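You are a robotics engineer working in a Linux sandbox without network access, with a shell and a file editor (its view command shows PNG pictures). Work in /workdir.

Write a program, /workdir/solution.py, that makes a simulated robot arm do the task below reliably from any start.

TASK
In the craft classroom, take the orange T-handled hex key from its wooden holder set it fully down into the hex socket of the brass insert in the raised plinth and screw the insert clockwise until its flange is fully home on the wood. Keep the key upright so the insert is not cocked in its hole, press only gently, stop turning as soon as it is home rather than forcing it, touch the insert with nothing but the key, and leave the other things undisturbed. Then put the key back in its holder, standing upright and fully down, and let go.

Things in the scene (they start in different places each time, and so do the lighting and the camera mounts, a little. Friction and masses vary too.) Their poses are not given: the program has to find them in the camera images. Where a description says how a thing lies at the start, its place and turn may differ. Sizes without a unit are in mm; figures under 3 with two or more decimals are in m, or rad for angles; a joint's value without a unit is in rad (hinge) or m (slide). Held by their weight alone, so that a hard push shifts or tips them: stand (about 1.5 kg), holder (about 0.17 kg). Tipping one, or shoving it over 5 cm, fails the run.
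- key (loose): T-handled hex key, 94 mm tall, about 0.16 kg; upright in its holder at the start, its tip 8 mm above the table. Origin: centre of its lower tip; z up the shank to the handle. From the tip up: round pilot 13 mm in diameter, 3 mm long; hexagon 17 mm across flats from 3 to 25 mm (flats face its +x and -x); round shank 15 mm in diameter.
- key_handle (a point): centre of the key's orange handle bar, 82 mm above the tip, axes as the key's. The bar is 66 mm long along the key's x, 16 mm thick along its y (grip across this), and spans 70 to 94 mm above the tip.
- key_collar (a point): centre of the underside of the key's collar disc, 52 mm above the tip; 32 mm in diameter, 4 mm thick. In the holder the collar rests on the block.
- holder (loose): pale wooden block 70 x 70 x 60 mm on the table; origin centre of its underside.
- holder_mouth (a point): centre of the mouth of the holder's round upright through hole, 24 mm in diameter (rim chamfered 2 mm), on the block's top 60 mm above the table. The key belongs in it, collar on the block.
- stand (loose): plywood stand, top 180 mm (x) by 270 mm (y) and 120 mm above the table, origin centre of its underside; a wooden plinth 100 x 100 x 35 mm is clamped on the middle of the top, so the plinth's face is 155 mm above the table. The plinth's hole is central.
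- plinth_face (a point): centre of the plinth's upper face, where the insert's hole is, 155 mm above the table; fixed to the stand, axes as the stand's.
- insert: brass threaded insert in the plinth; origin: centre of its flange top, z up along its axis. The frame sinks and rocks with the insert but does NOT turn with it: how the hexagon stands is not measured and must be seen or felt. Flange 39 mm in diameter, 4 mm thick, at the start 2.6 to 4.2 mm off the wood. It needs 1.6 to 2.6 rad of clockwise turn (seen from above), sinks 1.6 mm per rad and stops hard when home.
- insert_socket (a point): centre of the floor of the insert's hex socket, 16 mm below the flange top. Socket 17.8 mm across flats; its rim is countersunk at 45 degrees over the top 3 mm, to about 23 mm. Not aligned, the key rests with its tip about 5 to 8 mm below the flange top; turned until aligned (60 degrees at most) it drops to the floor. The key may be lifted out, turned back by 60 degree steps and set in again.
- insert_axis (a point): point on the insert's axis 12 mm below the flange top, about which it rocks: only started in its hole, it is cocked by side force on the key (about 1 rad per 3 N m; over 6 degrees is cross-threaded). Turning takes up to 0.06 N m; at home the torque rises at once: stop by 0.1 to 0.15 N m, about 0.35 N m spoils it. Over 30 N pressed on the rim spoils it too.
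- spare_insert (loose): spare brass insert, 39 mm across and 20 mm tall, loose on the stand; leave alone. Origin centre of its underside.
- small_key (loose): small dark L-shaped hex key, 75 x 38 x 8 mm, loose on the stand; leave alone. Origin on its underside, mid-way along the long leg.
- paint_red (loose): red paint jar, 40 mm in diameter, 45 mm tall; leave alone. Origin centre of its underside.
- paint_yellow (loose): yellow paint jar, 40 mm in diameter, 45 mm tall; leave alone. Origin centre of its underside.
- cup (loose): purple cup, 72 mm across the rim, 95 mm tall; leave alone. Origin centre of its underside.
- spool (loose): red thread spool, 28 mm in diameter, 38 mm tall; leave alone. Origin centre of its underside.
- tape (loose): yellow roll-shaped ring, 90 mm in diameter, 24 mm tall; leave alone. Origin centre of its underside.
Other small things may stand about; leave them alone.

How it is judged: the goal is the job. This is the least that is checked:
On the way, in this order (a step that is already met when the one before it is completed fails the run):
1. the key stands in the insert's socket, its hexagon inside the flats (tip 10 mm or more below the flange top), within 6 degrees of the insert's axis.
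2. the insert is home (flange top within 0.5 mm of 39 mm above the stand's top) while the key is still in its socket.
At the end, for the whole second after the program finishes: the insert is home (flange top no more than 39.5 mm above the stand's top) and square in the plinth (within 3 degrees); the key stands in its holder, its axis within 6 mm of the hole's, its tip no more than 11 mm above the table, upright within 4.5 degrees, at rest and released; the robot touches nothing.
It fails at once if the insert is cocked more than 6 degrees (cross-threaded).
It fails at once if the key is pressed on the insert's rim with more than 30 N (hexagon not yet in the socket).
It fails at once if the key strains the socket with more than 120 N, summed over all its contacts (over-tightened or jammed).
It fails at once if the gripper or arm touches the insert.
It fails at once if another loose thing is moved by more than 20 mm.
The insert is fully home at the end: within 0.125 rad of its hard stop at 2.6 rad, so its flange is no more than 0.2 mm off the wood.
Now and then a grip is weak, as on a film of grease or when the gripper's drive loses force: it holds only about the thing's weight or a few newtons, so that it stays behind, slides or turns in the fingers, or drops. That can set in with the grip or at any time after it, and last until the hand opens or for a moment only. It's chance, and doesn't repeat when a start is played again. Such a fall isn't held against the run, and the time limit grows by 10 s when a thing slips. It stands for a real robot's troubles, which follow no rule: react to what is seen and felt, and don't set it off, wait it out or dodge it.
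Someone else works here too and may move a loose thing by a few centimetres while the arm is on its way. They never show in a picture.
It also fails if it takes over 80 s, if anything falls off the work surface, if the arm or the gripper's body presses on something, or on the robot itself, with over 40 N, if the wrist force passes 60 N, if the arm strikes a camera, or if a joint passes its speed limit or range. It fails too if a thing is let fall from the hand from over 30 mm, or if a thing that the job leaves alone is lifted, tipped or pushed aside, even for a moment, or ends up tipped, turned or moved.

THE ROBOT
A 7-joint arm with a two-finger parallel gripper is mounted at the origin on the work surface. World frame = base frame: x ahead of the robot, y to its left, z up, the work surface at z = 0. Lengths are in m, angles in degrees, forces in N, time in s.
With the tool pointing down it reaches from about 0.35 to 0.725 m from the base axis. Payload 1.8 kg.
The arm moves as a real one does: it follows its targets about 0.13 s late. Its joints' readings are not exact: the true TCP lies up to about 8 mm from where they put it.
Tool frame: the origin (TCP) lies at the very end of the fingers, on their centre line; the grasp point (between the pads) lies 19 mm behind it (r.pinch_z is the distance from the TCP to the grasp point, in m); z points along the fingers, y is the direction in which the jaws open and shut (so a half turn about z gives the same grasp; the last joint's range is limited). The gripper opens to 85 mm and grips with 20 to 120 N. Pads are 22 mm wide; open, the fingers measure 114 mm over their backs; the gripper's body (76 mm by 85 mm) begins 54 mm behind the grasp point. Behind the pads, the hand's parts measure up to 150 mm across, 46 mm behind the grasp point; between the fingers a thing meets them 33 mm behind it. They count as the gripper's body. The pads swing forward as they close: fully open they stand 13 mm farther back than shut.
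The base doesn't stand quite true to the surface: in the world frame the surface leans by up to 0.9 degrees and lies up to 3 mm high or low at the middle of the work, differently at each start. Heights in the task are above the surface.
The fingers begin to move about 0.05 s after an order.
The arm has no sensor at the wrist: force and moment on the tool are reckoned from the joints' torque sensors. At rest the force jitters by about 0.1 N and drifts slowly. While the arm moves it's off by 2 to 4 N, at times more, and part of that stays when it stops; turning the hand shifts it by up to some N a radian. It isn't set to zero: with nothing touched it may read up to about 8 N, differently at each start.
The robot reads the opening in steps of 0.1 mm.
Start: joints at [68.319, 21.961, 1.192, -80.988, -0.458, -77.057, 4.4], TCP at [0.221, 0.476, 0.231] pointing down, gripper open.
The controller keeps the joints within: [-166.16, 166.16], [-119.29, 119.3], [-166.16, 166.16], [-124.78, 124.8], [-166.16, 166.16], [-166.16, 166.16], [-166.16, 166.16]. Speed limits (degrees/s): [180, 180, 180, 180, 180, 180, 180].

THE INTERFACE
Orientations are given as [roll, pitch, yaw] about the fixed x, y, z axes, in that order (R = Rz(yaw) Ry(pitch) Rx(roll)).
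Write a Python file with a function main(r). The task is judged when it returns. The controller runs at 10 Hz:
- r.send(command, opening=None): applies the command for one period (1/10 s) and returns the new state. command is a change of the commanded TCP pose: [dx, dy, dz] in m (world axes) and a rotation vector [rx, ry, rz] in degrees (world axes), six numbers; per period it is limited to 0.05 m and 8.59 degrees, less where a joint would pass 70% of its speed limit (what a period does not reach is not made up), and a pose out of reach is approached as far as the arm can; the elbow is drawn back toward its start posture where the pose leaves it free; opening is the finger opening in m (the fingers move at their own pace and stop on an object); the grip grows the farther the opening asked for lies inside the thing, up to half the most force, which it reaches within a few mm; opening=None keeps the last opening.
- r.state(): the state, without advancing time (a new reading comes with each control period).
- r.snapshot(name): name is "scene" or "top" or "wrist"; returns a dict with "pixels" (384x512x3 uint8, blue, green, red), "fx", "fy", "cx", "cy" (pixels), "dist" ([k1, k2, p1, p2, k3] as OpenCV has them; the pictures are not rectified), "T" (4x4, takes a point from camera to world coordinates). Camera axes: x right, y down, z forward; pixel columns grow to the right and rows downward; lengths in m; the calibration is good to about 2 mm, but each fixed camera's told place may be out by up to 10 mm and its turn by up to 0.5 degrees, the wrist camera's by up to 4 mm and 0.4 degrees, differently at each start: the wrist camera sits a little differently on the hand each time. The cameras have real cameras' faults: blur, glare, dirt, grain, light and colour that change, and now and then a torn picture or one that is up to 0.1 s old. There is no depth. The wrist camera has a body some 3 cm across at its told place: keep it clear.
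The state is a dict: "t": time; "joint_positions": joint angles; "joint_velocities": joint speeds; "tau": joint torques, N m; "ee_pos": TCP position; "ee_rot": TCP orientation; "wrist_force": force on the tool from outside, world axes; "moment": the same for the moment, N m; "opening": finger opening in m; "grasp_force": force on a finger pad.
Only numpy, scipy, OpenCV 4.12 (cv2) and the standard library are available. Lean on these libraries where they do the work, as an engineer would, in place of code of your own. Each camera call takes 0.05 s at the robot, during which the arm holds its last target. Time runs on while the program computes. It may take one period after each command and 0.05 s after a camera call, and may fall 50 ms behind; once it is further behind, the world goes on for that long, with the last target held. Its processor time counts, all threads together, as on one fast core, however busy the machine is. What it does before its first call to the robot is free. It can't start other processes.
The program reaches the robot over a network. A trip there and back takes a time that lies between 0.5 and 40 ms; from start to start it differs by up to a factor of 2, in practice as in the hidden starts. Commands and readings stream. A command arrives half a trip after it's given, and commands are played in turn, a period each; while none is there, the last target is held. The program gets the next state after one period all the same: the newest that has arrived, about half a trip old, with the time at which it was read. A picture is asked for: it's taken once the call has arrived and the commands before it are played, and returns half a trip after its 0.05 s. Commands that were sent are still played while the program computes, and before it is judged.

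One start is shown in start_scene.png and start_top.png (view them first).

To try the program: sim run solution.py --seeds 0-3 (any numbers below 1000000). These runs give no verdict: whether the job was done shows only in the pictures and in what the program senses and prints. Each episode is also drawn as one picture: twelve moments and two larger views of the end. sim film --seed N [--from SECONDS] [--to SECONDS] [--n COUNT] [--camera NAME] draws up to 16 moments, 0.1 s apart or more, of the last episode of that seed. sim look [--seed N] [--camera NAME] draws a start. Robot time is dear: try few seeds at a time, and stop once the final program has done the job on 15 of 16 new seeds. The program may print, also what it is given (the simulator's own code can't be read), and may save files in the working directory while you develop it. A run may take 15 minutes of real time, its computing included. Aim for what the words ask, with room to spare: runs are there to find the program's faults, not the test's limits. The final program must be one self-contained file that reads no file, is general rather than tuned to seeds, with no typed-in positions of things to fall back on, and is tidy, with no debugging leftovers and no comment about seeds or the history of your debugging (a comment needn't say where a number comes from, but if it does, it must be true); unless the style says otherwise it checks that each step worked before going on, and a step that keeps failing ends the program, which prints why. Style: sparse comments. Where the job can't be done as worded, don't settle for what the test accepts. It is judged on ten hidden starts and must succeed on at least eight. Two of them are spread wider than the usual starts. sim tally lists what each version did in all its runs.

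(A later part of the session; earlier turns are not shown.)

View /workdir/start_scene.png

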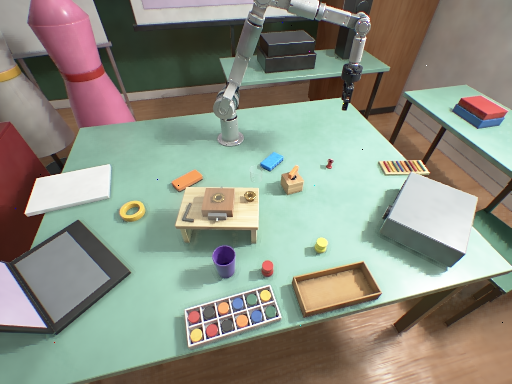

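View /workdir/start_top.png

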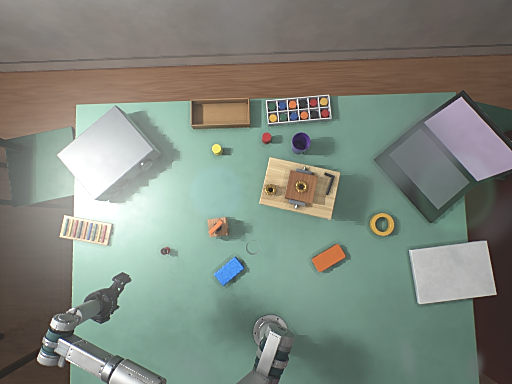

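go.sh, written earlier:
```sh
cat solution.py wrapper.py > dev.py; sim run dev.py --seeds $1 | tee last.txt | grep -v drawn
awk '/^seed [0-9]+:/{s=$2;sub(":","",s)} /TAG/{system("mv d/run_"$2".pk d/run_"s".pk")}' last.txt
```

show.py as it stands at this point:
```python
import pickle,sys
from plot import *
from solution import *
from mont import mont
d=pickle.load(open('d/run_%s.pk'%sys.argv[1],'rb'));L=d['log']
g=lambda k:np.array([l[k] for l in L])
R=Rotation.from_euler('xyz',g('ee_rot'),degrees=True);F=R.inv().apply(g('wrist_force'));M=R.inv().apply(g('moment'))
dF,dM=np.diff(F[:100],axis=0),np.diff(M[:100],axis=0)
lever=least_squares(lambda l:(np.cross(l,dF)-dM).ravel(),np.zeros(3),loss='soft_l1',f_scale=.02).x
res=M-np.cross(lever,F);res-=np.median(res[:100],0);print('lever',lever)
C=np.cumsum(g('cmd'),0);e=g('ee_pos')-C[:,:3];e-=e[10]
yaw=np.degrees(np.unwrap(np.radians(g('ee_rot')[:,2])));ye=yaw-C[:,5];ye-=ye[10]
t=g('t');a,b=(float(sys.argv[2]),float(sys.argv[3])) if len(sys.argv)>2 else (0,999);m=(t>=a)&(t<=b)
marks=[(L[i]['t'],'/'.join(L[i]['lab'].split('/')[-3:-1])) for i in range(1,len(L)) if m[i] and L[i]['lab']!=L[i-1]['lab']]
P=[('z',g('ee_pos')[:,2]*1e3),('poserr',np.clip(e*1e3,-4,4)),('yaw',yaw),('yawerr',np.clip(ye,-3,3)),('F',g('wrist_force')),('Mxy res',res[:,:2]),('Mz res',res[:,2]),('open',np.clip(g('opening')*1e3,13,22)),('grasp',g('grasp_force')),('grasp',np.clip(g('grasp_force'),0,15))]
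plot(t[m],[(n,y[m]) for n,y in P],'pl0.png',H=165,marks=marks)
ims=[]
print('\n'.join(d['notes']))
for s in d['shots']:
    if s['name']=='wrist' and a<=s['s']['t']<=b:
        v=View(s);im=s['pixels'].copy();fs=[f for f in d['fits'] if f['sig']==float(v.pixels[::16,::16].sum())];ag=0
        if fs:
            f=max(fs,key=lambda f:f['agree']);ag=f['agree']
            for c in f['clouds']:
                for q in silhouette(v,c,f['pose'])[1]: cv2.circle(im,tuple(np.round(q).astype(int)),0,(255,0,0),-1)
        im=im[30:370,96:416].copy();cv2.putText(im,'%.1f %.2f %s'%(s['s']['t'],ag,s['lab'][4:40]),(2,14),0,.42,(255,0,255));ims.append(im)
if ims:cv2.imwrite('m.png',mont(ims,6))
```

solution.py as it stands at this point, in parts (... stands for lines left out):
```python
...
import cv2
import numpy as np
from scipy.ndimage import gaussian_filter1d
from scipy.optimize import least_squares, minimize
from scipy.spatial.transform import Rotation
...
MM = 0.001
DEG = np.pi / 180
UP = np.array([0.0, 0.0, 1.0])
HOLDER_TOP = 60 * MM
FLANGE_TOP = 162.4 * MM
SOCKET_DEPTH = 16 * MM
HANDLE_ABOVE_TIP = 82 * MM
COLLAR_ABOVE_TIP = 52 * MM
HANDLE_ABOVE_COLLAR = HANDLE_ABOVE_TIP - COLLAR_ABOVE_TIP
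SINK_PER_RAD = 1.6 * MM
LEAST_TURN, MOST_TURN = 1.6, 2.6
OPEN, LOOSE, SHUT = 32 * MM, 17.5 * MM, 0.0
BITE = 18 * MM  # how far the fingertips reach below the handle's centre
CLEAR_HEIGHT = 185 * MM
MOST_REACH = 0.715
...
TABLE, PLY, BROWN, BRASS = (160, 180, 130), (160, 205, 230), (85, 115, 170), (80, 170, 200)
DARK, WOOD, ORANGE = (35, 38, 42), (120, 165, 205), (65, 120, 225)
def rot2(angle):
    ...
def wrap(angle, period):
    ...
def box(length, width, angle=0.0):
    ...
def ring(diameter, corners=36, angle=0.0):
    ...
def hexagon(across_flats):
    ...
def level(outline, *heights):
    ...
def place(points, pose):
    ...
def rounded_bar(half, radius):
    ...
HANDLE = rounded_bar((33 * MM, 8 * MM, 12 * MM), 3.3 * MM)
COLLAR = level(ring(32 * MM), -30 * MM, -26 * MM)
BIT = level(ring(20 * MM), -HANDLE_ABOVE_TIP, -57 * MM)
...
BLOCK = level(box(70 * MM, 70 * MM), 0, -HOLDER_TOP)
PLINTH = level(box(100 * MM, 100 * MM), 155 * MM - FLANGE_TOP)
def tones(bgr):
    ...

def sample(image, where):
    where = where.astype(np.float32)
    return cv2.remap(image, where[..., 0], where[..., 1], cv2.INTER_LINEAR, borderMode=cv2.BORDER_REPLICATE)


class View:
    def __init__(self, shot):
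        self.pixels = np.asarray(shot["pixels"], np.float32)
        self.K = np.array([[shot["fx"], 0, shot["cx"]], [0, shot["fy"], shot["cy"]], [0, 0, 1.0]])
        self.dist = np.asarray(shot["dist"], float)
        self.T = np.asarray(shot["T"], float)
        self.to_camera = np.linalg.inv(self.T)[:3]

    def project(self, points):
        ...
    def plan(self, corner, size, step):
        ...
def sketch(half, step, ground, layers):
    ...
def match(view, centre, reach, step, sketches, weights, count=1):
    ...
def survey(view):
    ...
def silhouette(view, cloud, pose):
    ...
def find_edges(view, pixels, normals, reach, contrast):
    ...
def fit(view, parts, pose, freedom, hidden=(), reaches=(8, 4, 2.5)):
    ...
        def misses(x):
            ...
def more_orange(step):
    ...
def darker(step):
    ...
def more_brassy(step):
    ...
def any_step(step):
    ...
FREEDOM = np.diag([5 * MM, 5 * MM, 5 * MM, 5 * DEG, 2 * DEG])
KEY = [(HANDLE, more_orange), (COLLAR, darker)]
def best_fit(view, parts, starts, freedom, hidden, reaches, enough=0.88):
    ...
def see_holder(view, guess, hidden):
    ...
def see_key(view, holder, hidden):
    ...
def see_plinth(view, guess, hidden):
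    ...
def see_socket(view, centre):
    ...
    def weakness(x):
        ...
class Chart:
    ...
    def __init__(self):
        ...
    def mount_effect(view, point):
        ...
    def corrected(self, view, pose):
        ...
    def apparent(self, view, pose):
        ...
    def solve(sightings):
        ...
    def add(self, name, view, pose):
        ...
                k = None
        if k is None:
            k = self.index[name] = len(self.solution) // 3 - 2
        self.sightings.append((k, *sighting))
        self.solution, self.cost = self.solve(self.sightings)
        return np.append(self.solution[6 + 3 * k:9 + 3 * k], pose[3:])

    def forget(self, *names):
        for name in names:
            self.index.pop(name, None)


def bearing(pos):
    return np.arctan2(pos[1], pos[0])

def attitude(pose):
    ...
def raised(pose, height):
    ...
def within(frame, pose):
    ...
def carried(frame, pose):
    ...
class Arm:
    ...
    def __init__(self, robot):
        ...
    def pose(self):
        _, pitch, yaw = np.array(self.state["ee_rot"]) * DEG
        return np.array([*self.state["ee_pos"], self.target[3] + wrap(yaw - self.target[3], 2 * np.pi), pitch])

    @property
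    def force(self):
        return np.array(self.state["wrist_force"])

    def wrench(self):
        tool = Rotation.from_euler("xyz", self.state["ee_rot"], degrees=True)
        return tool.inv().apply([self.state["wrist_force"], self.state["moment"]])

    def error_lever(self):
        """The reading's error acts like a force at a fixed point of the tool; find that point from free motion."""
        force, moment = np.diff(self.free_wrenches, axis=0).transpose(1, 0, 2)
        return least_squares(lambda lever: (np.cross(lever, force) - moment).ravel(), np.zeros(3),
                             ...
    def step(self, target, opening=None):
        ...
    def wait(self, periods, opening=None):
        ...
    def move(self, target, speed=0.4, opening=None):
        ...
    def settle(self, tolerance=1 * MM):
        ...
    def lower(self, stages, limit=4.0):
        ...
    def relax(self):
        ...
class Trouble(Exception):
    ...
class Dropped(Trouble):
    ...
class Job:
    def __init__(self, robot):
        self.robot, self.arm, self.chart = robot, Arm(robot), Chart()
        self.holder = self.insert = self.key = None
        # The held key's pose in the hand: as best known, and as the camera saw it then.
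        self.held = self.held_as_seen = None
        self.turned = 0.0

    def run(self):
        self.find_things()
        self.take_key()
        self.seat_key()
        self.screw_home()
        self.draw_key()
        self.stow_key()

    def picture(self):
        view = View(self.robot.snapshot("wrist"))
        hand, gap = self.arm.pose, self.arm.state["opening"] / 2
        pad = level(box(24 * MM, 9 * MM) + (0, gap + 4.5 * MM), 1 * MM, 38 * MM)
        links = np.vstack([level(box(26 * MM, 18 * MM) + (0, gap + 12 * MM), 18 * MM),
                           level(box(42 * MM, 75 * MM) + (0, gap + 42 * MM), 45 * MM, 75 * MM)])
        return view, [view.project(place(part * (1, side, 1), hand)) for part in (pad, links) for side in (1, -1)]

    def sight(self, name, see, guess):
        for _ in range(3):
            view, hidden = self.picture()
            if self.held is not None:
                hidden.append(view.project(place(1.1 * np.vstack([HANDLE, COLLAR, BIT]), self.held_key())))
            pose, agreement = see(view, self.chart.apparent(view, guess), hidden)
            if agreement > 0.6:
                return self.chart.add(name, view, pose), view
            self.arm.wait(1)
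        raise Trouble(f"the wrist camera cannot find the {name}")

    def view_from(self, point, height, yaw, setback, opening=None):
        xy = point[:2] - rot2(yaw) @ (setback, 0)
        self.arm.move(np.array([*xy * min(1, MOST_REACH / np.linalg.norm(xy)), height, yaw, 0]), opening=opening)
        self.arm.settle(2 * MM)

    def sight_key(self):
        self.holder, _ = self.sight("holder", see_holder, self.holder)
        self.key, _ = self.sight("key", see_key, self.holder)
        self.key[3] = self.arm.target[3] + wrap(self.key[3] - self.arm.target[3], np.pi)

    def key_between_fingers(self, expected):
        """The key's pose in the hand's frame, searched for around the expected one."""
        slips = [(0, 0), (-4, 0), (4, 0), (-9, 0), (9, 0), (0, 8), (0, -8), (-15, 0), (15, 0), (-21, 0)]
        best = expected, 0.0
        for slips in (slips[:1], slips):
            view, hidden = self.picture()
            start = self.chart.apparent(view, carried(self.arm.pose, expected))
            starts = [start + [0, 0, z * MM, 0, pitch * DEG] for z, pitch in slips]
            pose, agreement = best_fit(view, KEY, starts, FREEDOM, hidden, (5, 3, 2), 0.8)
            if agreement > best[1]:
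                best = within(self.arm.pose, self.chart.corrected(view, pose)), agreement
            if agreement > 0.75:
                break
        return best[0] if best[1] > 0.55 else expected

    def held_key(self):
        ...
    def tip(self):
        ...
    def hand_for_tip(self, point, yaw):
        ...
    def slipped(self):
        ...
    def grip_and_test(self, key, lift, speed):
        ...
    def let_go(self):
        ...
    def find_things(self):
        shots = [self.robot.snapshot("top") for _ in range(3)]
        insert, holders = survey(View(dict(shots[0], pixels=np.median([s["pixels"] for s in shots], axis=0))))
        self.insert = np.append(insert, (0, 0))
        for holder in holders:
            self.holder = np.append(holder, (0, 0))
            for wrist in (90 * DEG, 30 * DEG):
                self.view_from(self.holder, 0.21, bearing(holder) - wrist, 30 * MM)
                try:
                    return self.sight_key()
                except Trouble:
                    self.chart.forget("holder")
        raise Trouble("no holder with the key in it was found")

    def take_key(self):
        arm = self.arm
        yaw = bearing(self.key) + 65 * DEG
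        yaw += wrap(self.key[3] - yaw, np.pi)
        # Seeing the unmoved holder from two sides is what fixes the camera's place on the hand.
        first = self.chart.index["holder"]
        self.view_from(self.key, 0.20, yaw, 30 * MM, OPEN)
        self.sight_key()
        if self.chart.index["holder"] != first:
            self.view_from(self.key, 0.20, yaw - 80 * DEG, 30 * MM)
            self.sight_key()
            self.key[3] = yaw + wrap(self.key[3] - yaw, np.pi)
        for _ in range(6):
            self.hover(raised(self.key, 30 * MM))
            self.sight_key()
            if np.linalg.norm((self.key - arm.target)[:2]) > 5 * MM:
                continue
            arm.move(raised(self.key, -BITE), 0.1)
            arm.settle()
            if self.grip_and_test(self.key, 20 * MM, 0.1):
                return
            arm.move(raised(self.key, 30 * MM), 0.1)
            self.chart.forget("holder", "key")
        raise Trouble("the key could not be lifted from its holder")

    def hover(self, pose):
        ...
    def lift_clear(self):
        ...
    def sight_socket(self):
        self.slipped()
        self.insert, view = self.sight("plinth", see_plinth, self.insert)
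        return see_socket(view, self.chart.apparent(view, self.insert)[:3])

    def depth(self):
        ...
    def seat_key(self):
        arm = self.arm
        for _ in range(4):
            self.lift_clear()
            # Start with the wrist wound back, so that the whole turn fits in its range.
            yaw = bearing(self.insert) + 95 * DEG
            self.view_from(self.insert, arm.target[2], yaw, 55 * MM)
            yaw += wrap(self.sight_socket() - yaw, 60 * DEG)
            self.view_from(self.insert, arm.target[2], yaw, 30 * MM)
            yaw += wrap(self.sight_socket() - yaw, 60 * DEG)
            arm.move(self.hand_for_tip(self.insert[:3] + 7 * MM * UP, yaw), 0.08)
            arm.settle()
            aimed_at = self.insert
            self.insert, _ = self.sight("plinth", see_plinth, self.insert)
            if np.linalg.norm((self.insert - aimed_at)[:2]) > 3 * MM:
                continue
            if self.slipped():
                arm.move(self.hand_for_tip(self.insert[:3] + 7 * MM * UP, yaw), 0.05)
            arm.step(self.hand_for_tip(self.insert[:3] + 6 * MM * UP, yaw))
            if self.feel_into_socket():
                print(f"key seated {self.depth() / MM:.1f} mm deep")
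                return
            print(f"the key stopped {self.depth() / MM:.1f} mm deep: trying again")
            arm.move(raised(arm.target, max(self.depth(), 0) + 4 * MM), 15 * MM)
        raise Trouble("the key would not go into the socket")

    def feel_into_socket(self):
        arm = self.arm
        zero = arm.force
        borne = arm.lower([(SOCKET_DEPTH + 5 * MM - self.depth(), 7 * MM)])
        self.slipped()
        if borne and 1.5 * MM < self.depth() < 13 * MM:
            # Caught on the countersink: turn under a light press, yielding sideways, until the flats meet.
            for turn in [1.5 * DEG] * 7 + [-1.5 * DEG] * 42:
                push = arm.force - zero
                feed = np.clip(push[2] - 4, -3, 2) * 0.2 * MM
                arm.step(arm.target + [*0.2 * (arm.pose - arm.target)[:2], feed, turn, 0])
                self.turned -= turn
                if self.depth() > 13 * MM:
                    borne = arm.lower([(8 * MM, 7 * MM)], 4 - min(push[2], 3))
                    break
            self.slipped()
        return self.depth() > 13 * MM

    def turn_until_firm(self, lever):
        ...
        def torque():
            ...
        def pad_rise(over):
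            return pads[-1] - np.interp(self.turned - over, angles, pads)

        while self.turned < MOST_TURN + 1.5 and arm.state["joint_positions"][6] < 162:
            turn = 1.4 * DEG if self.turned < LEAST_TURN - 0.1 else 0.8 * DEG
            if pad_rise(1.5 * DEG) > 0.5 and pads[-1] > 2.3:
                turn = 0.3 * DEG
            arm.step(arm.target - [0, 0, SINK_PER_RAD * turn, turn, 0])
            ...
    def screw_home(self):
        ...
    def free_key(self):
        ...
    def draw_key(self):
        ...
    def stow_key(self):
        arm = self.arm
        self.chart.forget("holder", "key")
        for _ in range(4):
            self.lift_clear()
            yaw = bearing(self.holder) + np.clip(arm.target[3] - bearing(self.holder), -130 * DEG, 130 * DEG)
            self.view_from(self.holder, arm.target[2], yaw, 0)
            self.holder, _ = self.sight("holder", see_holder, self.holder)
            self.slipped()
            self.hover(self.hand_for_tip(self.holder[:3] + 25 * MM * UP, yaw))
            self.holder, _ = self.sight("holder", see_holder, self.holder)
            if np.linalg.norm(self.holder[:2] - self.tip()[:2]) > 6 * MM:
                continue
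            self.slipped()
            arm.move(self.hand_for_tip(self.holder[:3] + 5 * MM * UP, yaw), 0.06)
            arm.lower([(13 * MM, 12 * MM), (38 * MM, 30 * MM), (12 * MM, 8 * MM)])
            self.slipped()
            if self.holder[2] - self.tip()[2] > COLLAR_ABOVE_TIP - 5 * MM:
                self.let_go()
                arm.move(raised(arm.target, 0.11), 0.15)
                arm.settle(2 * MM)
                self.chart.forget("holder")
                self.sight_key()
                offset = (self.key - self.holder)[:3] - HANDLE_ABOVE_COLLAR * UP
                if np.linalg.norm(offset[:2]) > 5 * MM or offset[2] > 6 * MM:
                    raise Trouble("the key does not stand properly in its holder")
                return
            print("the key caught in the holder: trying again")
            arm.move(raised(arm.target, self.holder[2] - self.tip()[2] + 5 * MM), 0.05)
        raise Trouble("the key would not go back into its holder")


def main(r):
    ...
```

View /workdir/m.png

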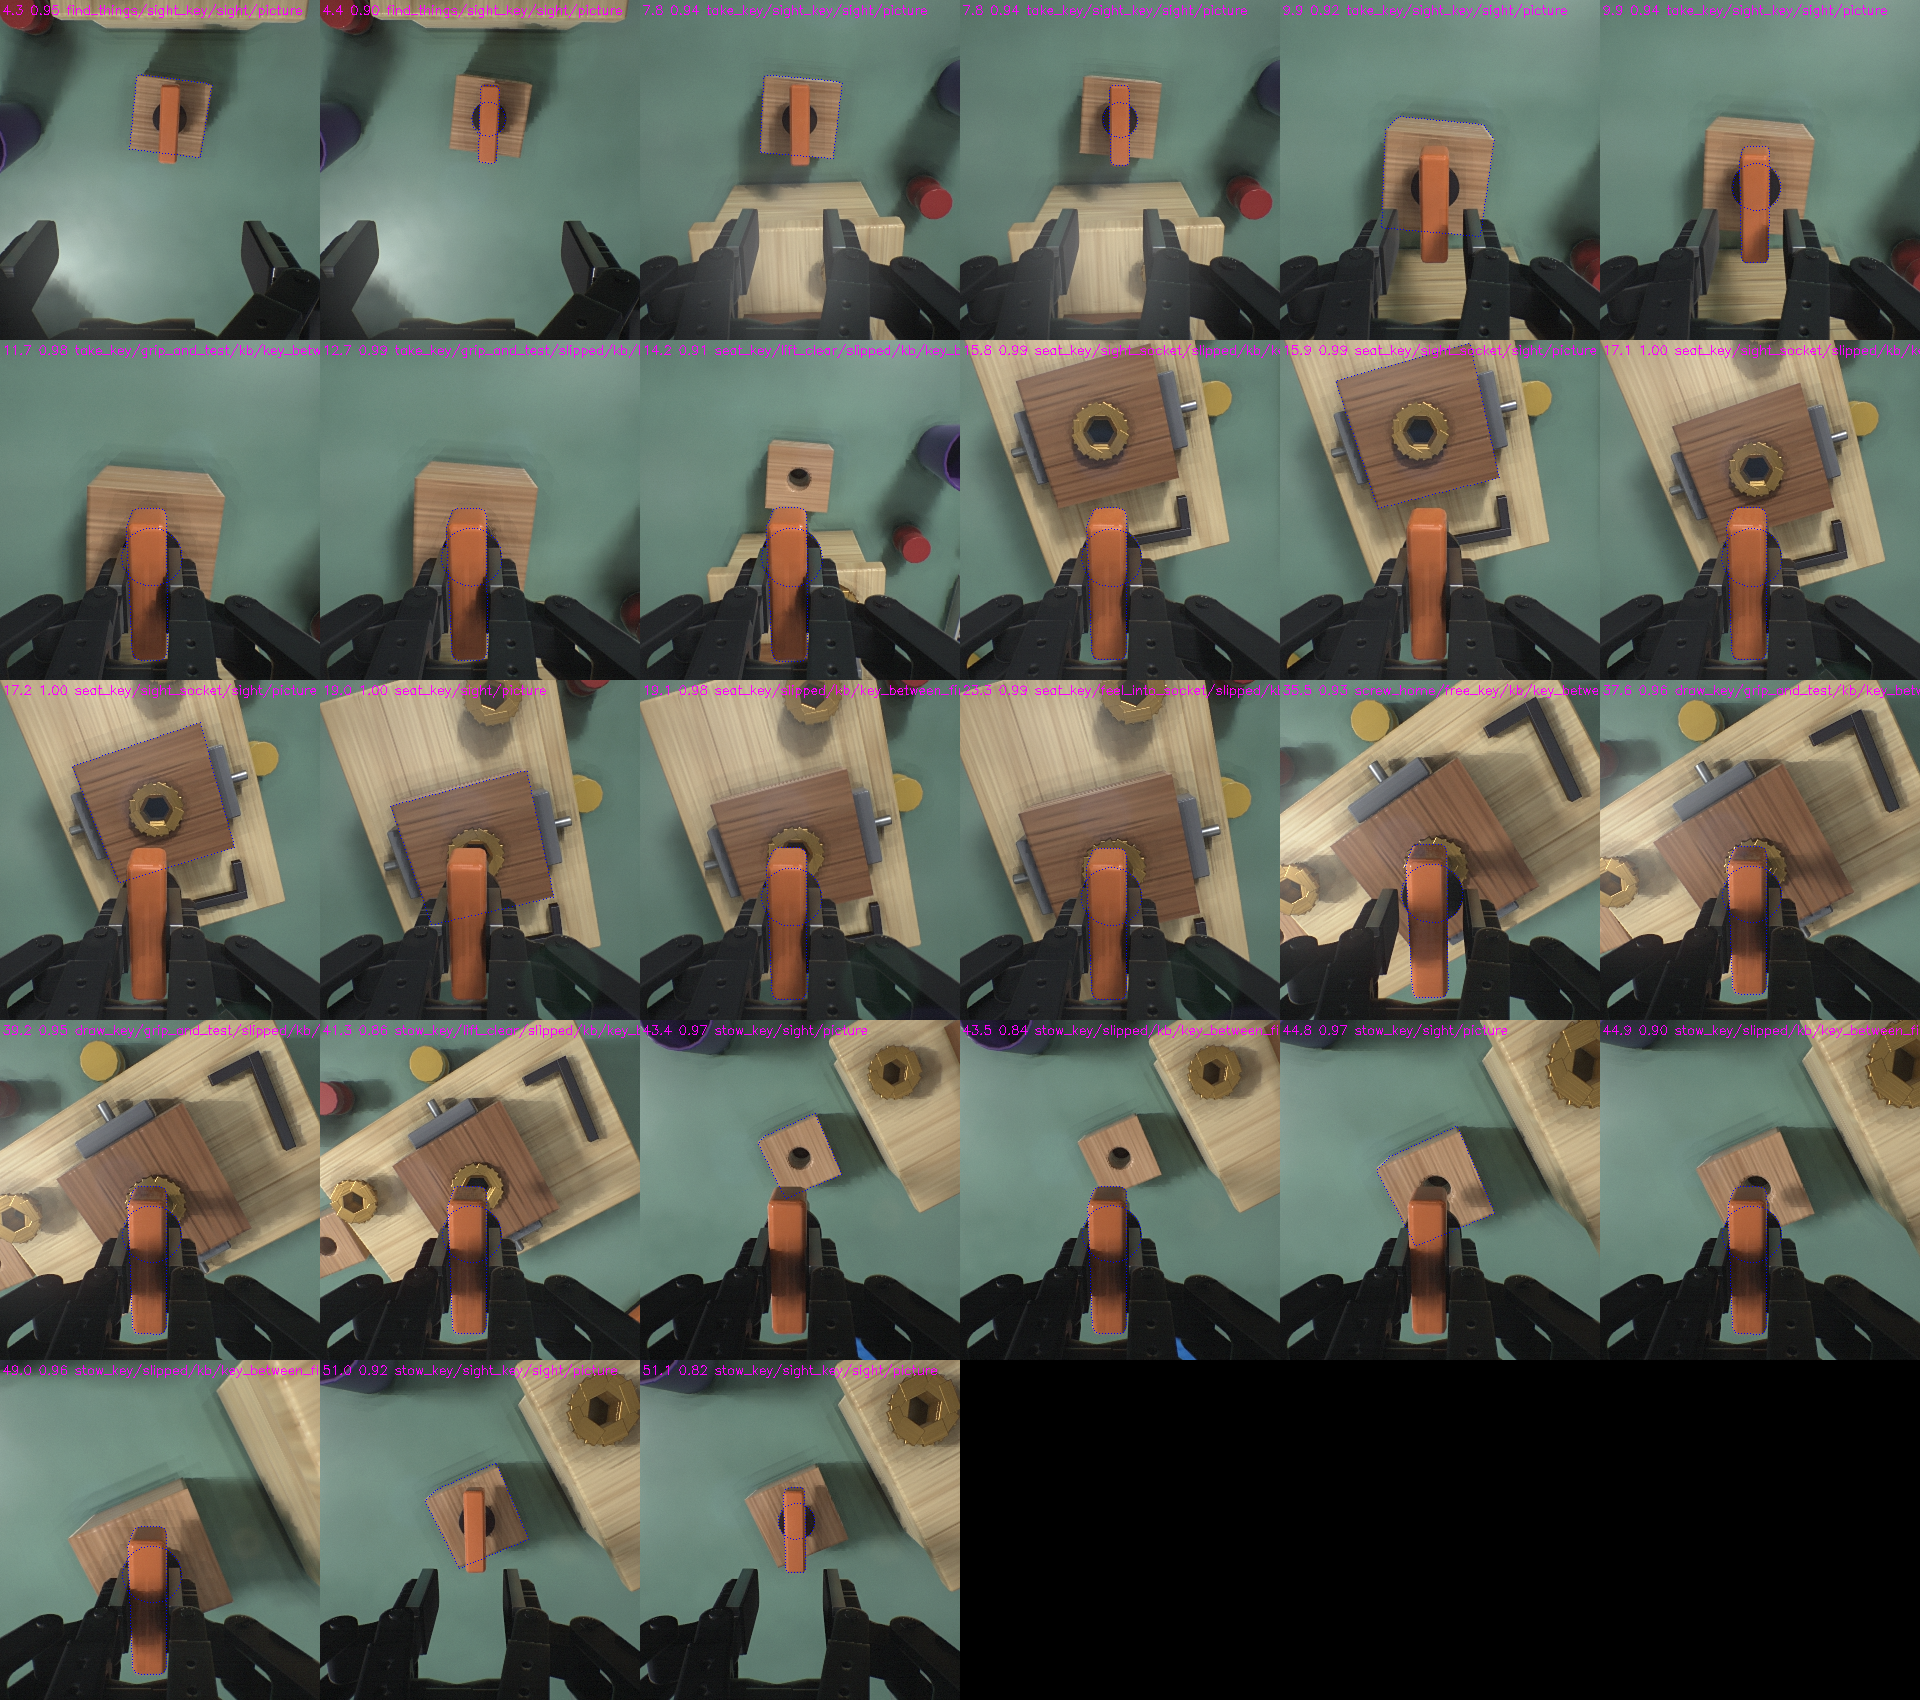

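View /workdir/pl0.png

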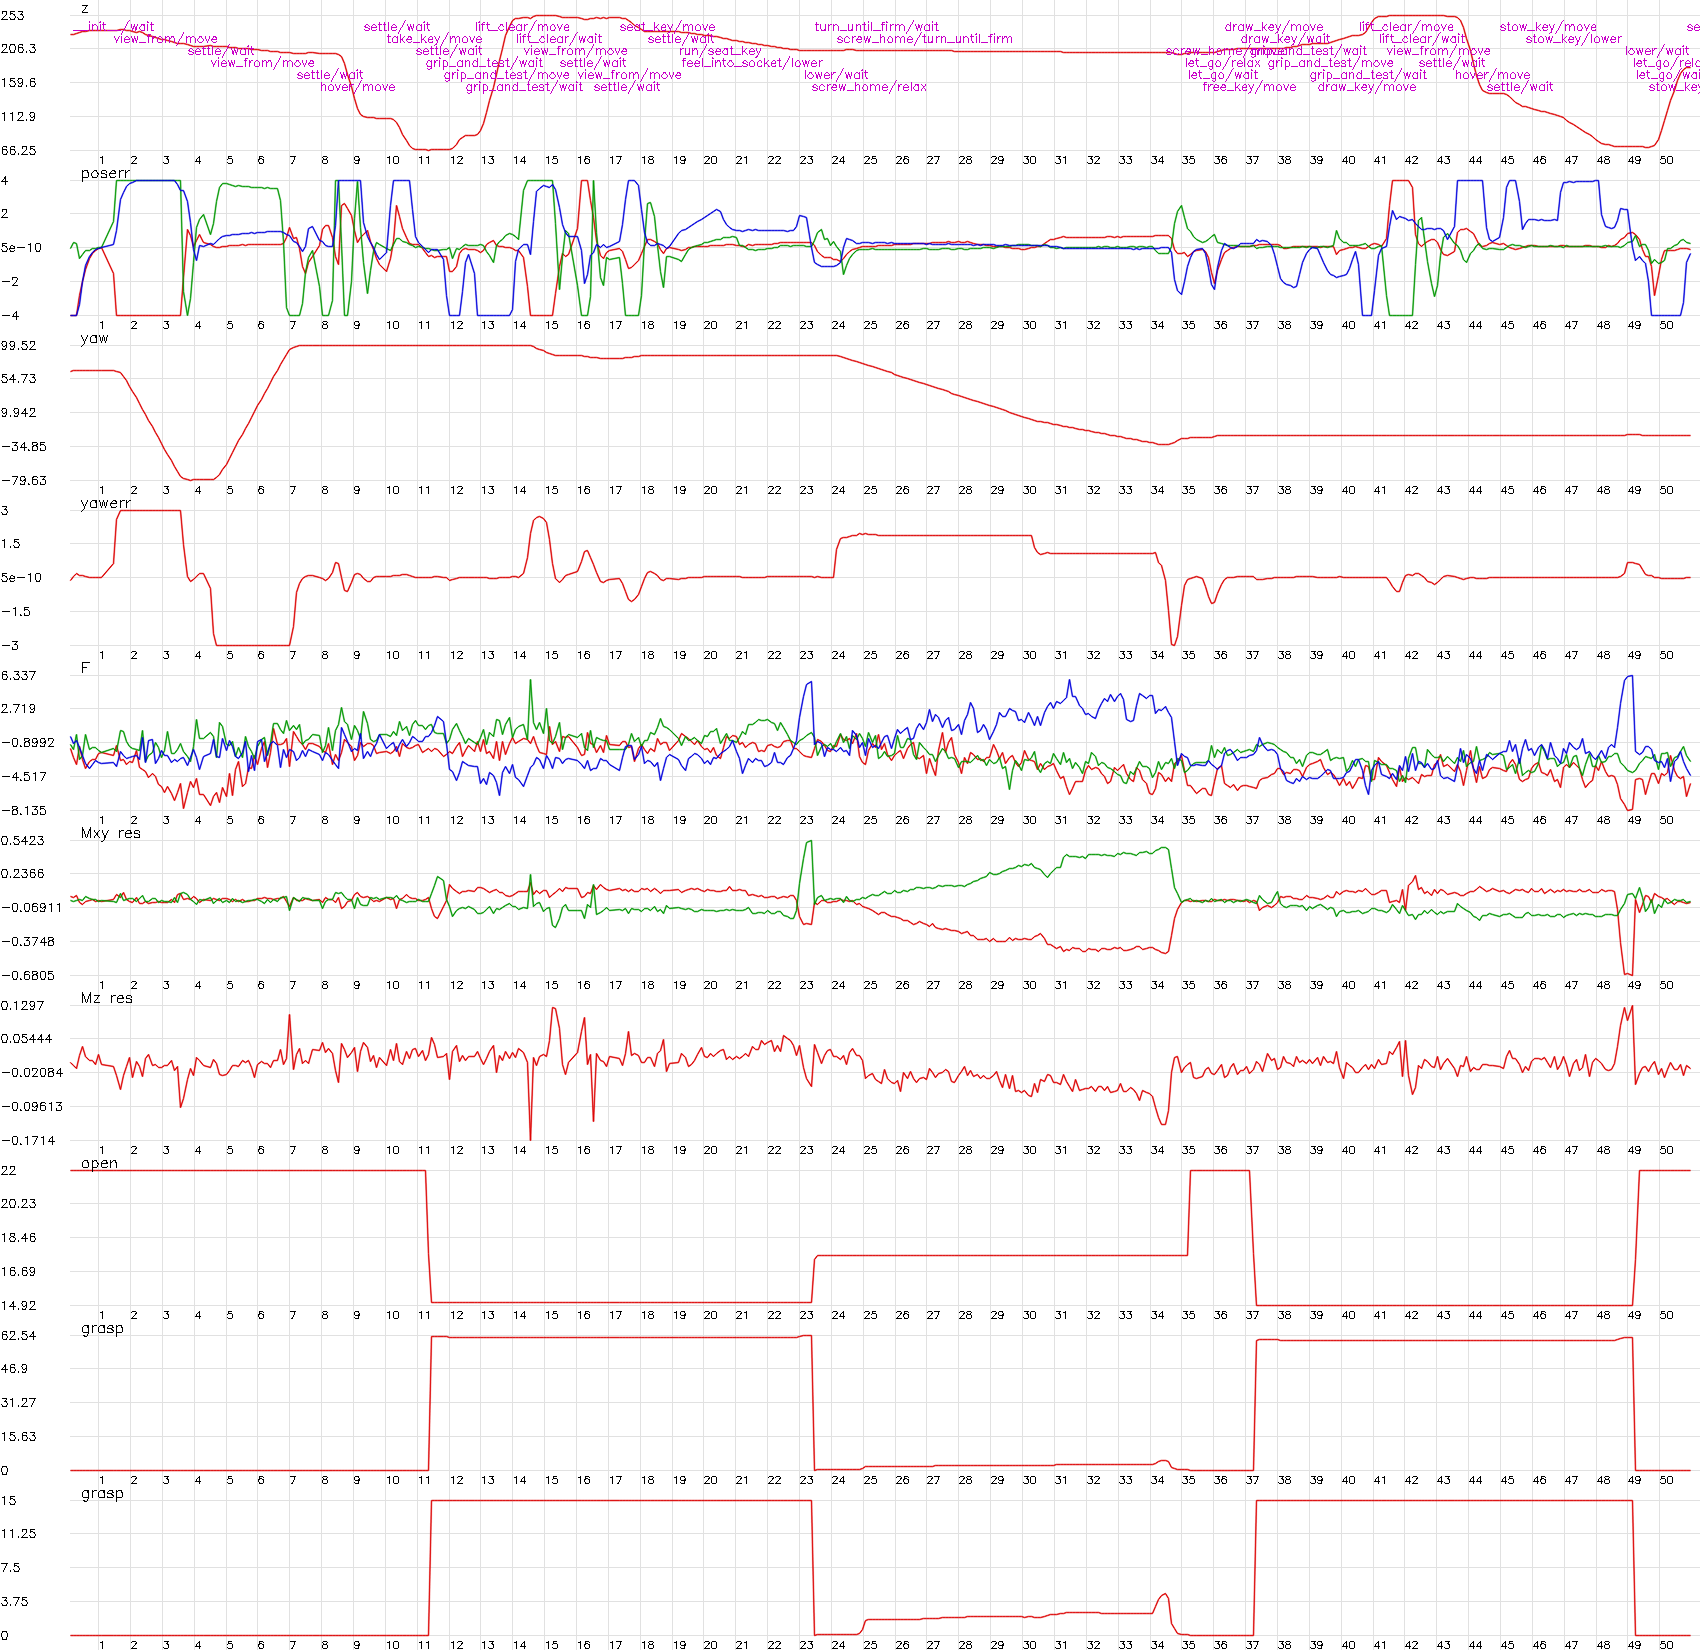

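```bash
cd /workdir; python3 - <<'E'
s=open('solution.py').read()
def rep(a,b):
    global s
    assert a in s,a
    s=s.replace(a,b)
rep('''    def __init__(self, shot):
''','''    def __init__(self, shot, T=None):
''')
rep('np.asarray(shot["T"], float)','np.asarray(shot["T"] if T is None else T, float)')
a=s.index("    def picture(self)");b=s.index("    def view_from")
s=s[:a]+'''    def picture(self):
        """A wrist picture in the world's frame and in the hand's, and the areas of it that the fingers hide."""
        shot, gap = self.robot.snapshot("wrist"), self.arm.state["opening"] / 2
        own = View(shot, self.mount)
        pad = level(box(24 * MM, 9 * MM) + (0, gap + 4.5 * MM), 1 * MM, 38 * MM)
        links = np.vstack([level(box(26 * MM, 18 * MM) + (0, gap + 12 * MM), 18 * MM),
                           level(box(42 * MM, 75 * MM) + (0, gap + 42 * MM), 45 * MM, 75 * MM)])
        return View(shot), own, [own.project(part * (1, side, 1)) for part in (pad, links) for side in (1, -1)]

    def look_for(self, name, see, guess):
        for _ in range(3):
            view, own, hidden = self.picture()
            if self.held is not None:
                hidden.append(own.project(place(1.1 * np.vstack([HANDLE, COLLAR, BIT]), self.held)))
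            pose, agreement = see(view, self.chart.apparent(view, guess), hidden)
            if agreement > 0.65:
                return view, pose
            self.arm.wait(1)
        raise Trouble(f"the wrist camera cannot find the {name}")

    def sight_holder(self):
        self.holder = self.chart.add("holder", *self.look_for("holder", see_holder, self.holder))

    def sight_plinth(self):
        view, pose = self.look_for("plinth", see_plinth, self.insert)
        self.insert = self.chart.add("plinth", view, pose)
        return view

'''+s[b:]
rep('''        self.holder, _ = self.sight("holder", see_holder, self.holder)
        self.key, _ = self.sight("key", see_key, self.holder)
''','''        self.sight_holder()
        view, pose = self.look_for("key", see_key, self.holder)
        self.key, ray = self.chart.corrected(view, pose), pose[:3] - view.T[:3, 3]
        self.key[:3] += ray * (self.holder[2] + HANDLE_ABOVE_COLLAR - self.key[2]) / ray[2]
''')
rep('self.holder, _ = self.sight("holder", see_holder, self.holder)','self.sight_holder()')
rep('self.insert, view = self.sight("plinth", see_plinth, self.insert)','view = self.sight_plinth()')
rep('self.insert, _ = self.sight("plinth", see_plinth, self.insert)','self.sight_plinth()')
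rep('''            view, hidden = self.picture()
            start = self.chart.apparent(view, carried(self.arm.pose, expected))
''','''            _, view, hidden = self.picture()
            start = self.chart.apparent(view, expected)
''')
rep("within(self.arm.pose, self.chart.corrected(view, pose)), agreement","self.chart.corrected(view, pose), agreement")
rep('''        self.holder = self.insert = self.key = None
''','''        hand = np.eye(4)
        hand[:3, :3], hand[:3, 3] = self.arm.tool.as_matrix() * (1, -1, -1), self.arm.pose[:3]
        self.mount = np.linalg.inv(hand) @ robot.snapshot("wrist")["T"]
        self.holder = self.insert = self.key = None
''')
rep('''    def wrench(self):
        tool = Rotation.from_euler("xyz", self.state["ee_rot"], degrees=True)
        return tool.inv()''','''    @property
    def tool(self):
        return Rotation.from_euler("xyz", self.state["ee_rot"], degrees=True)

    def wrench(self):
        return self.tool.inv()''')
rep('forget("holder", "key")','forget("holder")')
rep('''    def forget(self, *names):
        for name in names:
            self.index.pop(name, None)''','''    def forget(self, name):
        self.index.pop(name, None)''')
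rep("self.depth() < 13 * MM","self.depth() < 12 * MM");rep("self.depth() > 13 * MM","self.depth() > 12 * MM")
rep("arm.step(arm.target - [0, 0, SINK_PER_RAD * turn, turn, 0])","sink = 0.85 * SINK_PER_RAD * turn if pads[-1] > 1 else 0\n            arm.step(arm.target - [0, 0, sink, turn, 0])")
rep('''                offset = (self.key - self.holder)[:3] - HANDLE_ABOVE_COLLAR * UP
                if np.linalg.norm(offset[:2]) > 5 * MM or offset[2] > 6 * MM:''','''                if np.linalg.norm((self.key - self.holder)[:2]) > 5 * MM:''')
open('solution.py','w').write(s)
s=open('show.py').read()
rep("ag=f['agree']\n","ag=f['agree'];v=View(s,f['T'])\n")
open('show.py','w').write(s)
E
time sh go.sh 10-15
```

```text
seed 10: ran (82.06 s, 0.84 s of it while the program computed)
  peaks (forces smoothed over 0.04 s; joint_speed as a share of its limit): {'wrist_N': 8.01, 'joint_speed': 0.42}
  printed:
    the key has slipped 3 mm in the fingers
    the key stopped 4.7 mm deep: trying again
    the key has slipped 3 mm in the fingers
    key seated 15.5 mm deep
    turned 1.50 rad: gripping again
    turned 1.57 rad: gripping again
    turned 2.56 rad: home at 0.18 N m
    poor grip on the key: gripping again
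    done: the insert is home and the key is back in its holder
    TAG f99b0664
seed 11: ran (17.37 s, 0.39 s of it while the program computed)
  peaks (forces smoothed over 0.04 s; joint_speed as a share of its limit): {'wrist_N': 2.72, 'joint_speed': 0.48}
  printed:
    stopped: the wrist camera cannot find the plinth
    TAG d1ff6770
seed 12: ran (53.57 s, 0.36 s of it while the program computed)
  peaks (forces smoothed over 0.04 s; joint_speed as a share of its limit): {'wrist_N': 10.72, 'joint_speed': 0.42}
  printed:
    key seated 14.8 mm deep
    turned 2.25 rad: home at 0.19 N m
    done: the insert is home and the key is back in its holder
    TAG 54ea0f58
seed 13: ran (58.1 s, 0.32 s of it while the program computed)
  peaks (forces smoothed over 0.04 s; joint_speed as a share of its limit): {'wrist_N': 8.19, 'joint_speed': 0.43}
  printed:
    key seated 17.1 mm deep
    turned 2.13 rad: home at 0.12 N m
    poor grip on the key: gripping again
    done: the insert is home and the key is back in its holder
    TAG 6393322c
seed 14: ran (50.74 s, 0.33 s of it while the program computed)
  peaks (forces smoothed over 0.04 s; joint_speed as a share of its limit): {'wrist_N': 11.1, 'joint_speed': 0.51}
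  printed:
    key seated 16.4 mm deep
    turned 2.03 rad: home at 0.14 N m
    done: the insert is home and the key is back in its holder
    TAG 6f9f9471
seed 15: ran (52.57 s, 0.62 s of it while the program computed)
  peaks (forces smoothed over 0.04 s; joint_speed as a share of its limit): {'wrist_N': 10.73, 'joint_speed': 0.43}
  printed:
    key seated 16.3 mm deep
    turned 1.95 rad: home at 0.17 N m
    done: the insert is home and the key is back in its holder
    TAG c80db7b8
6 run

real	2m54.908s
user	0m0.054s
sys	0m0.019s
```

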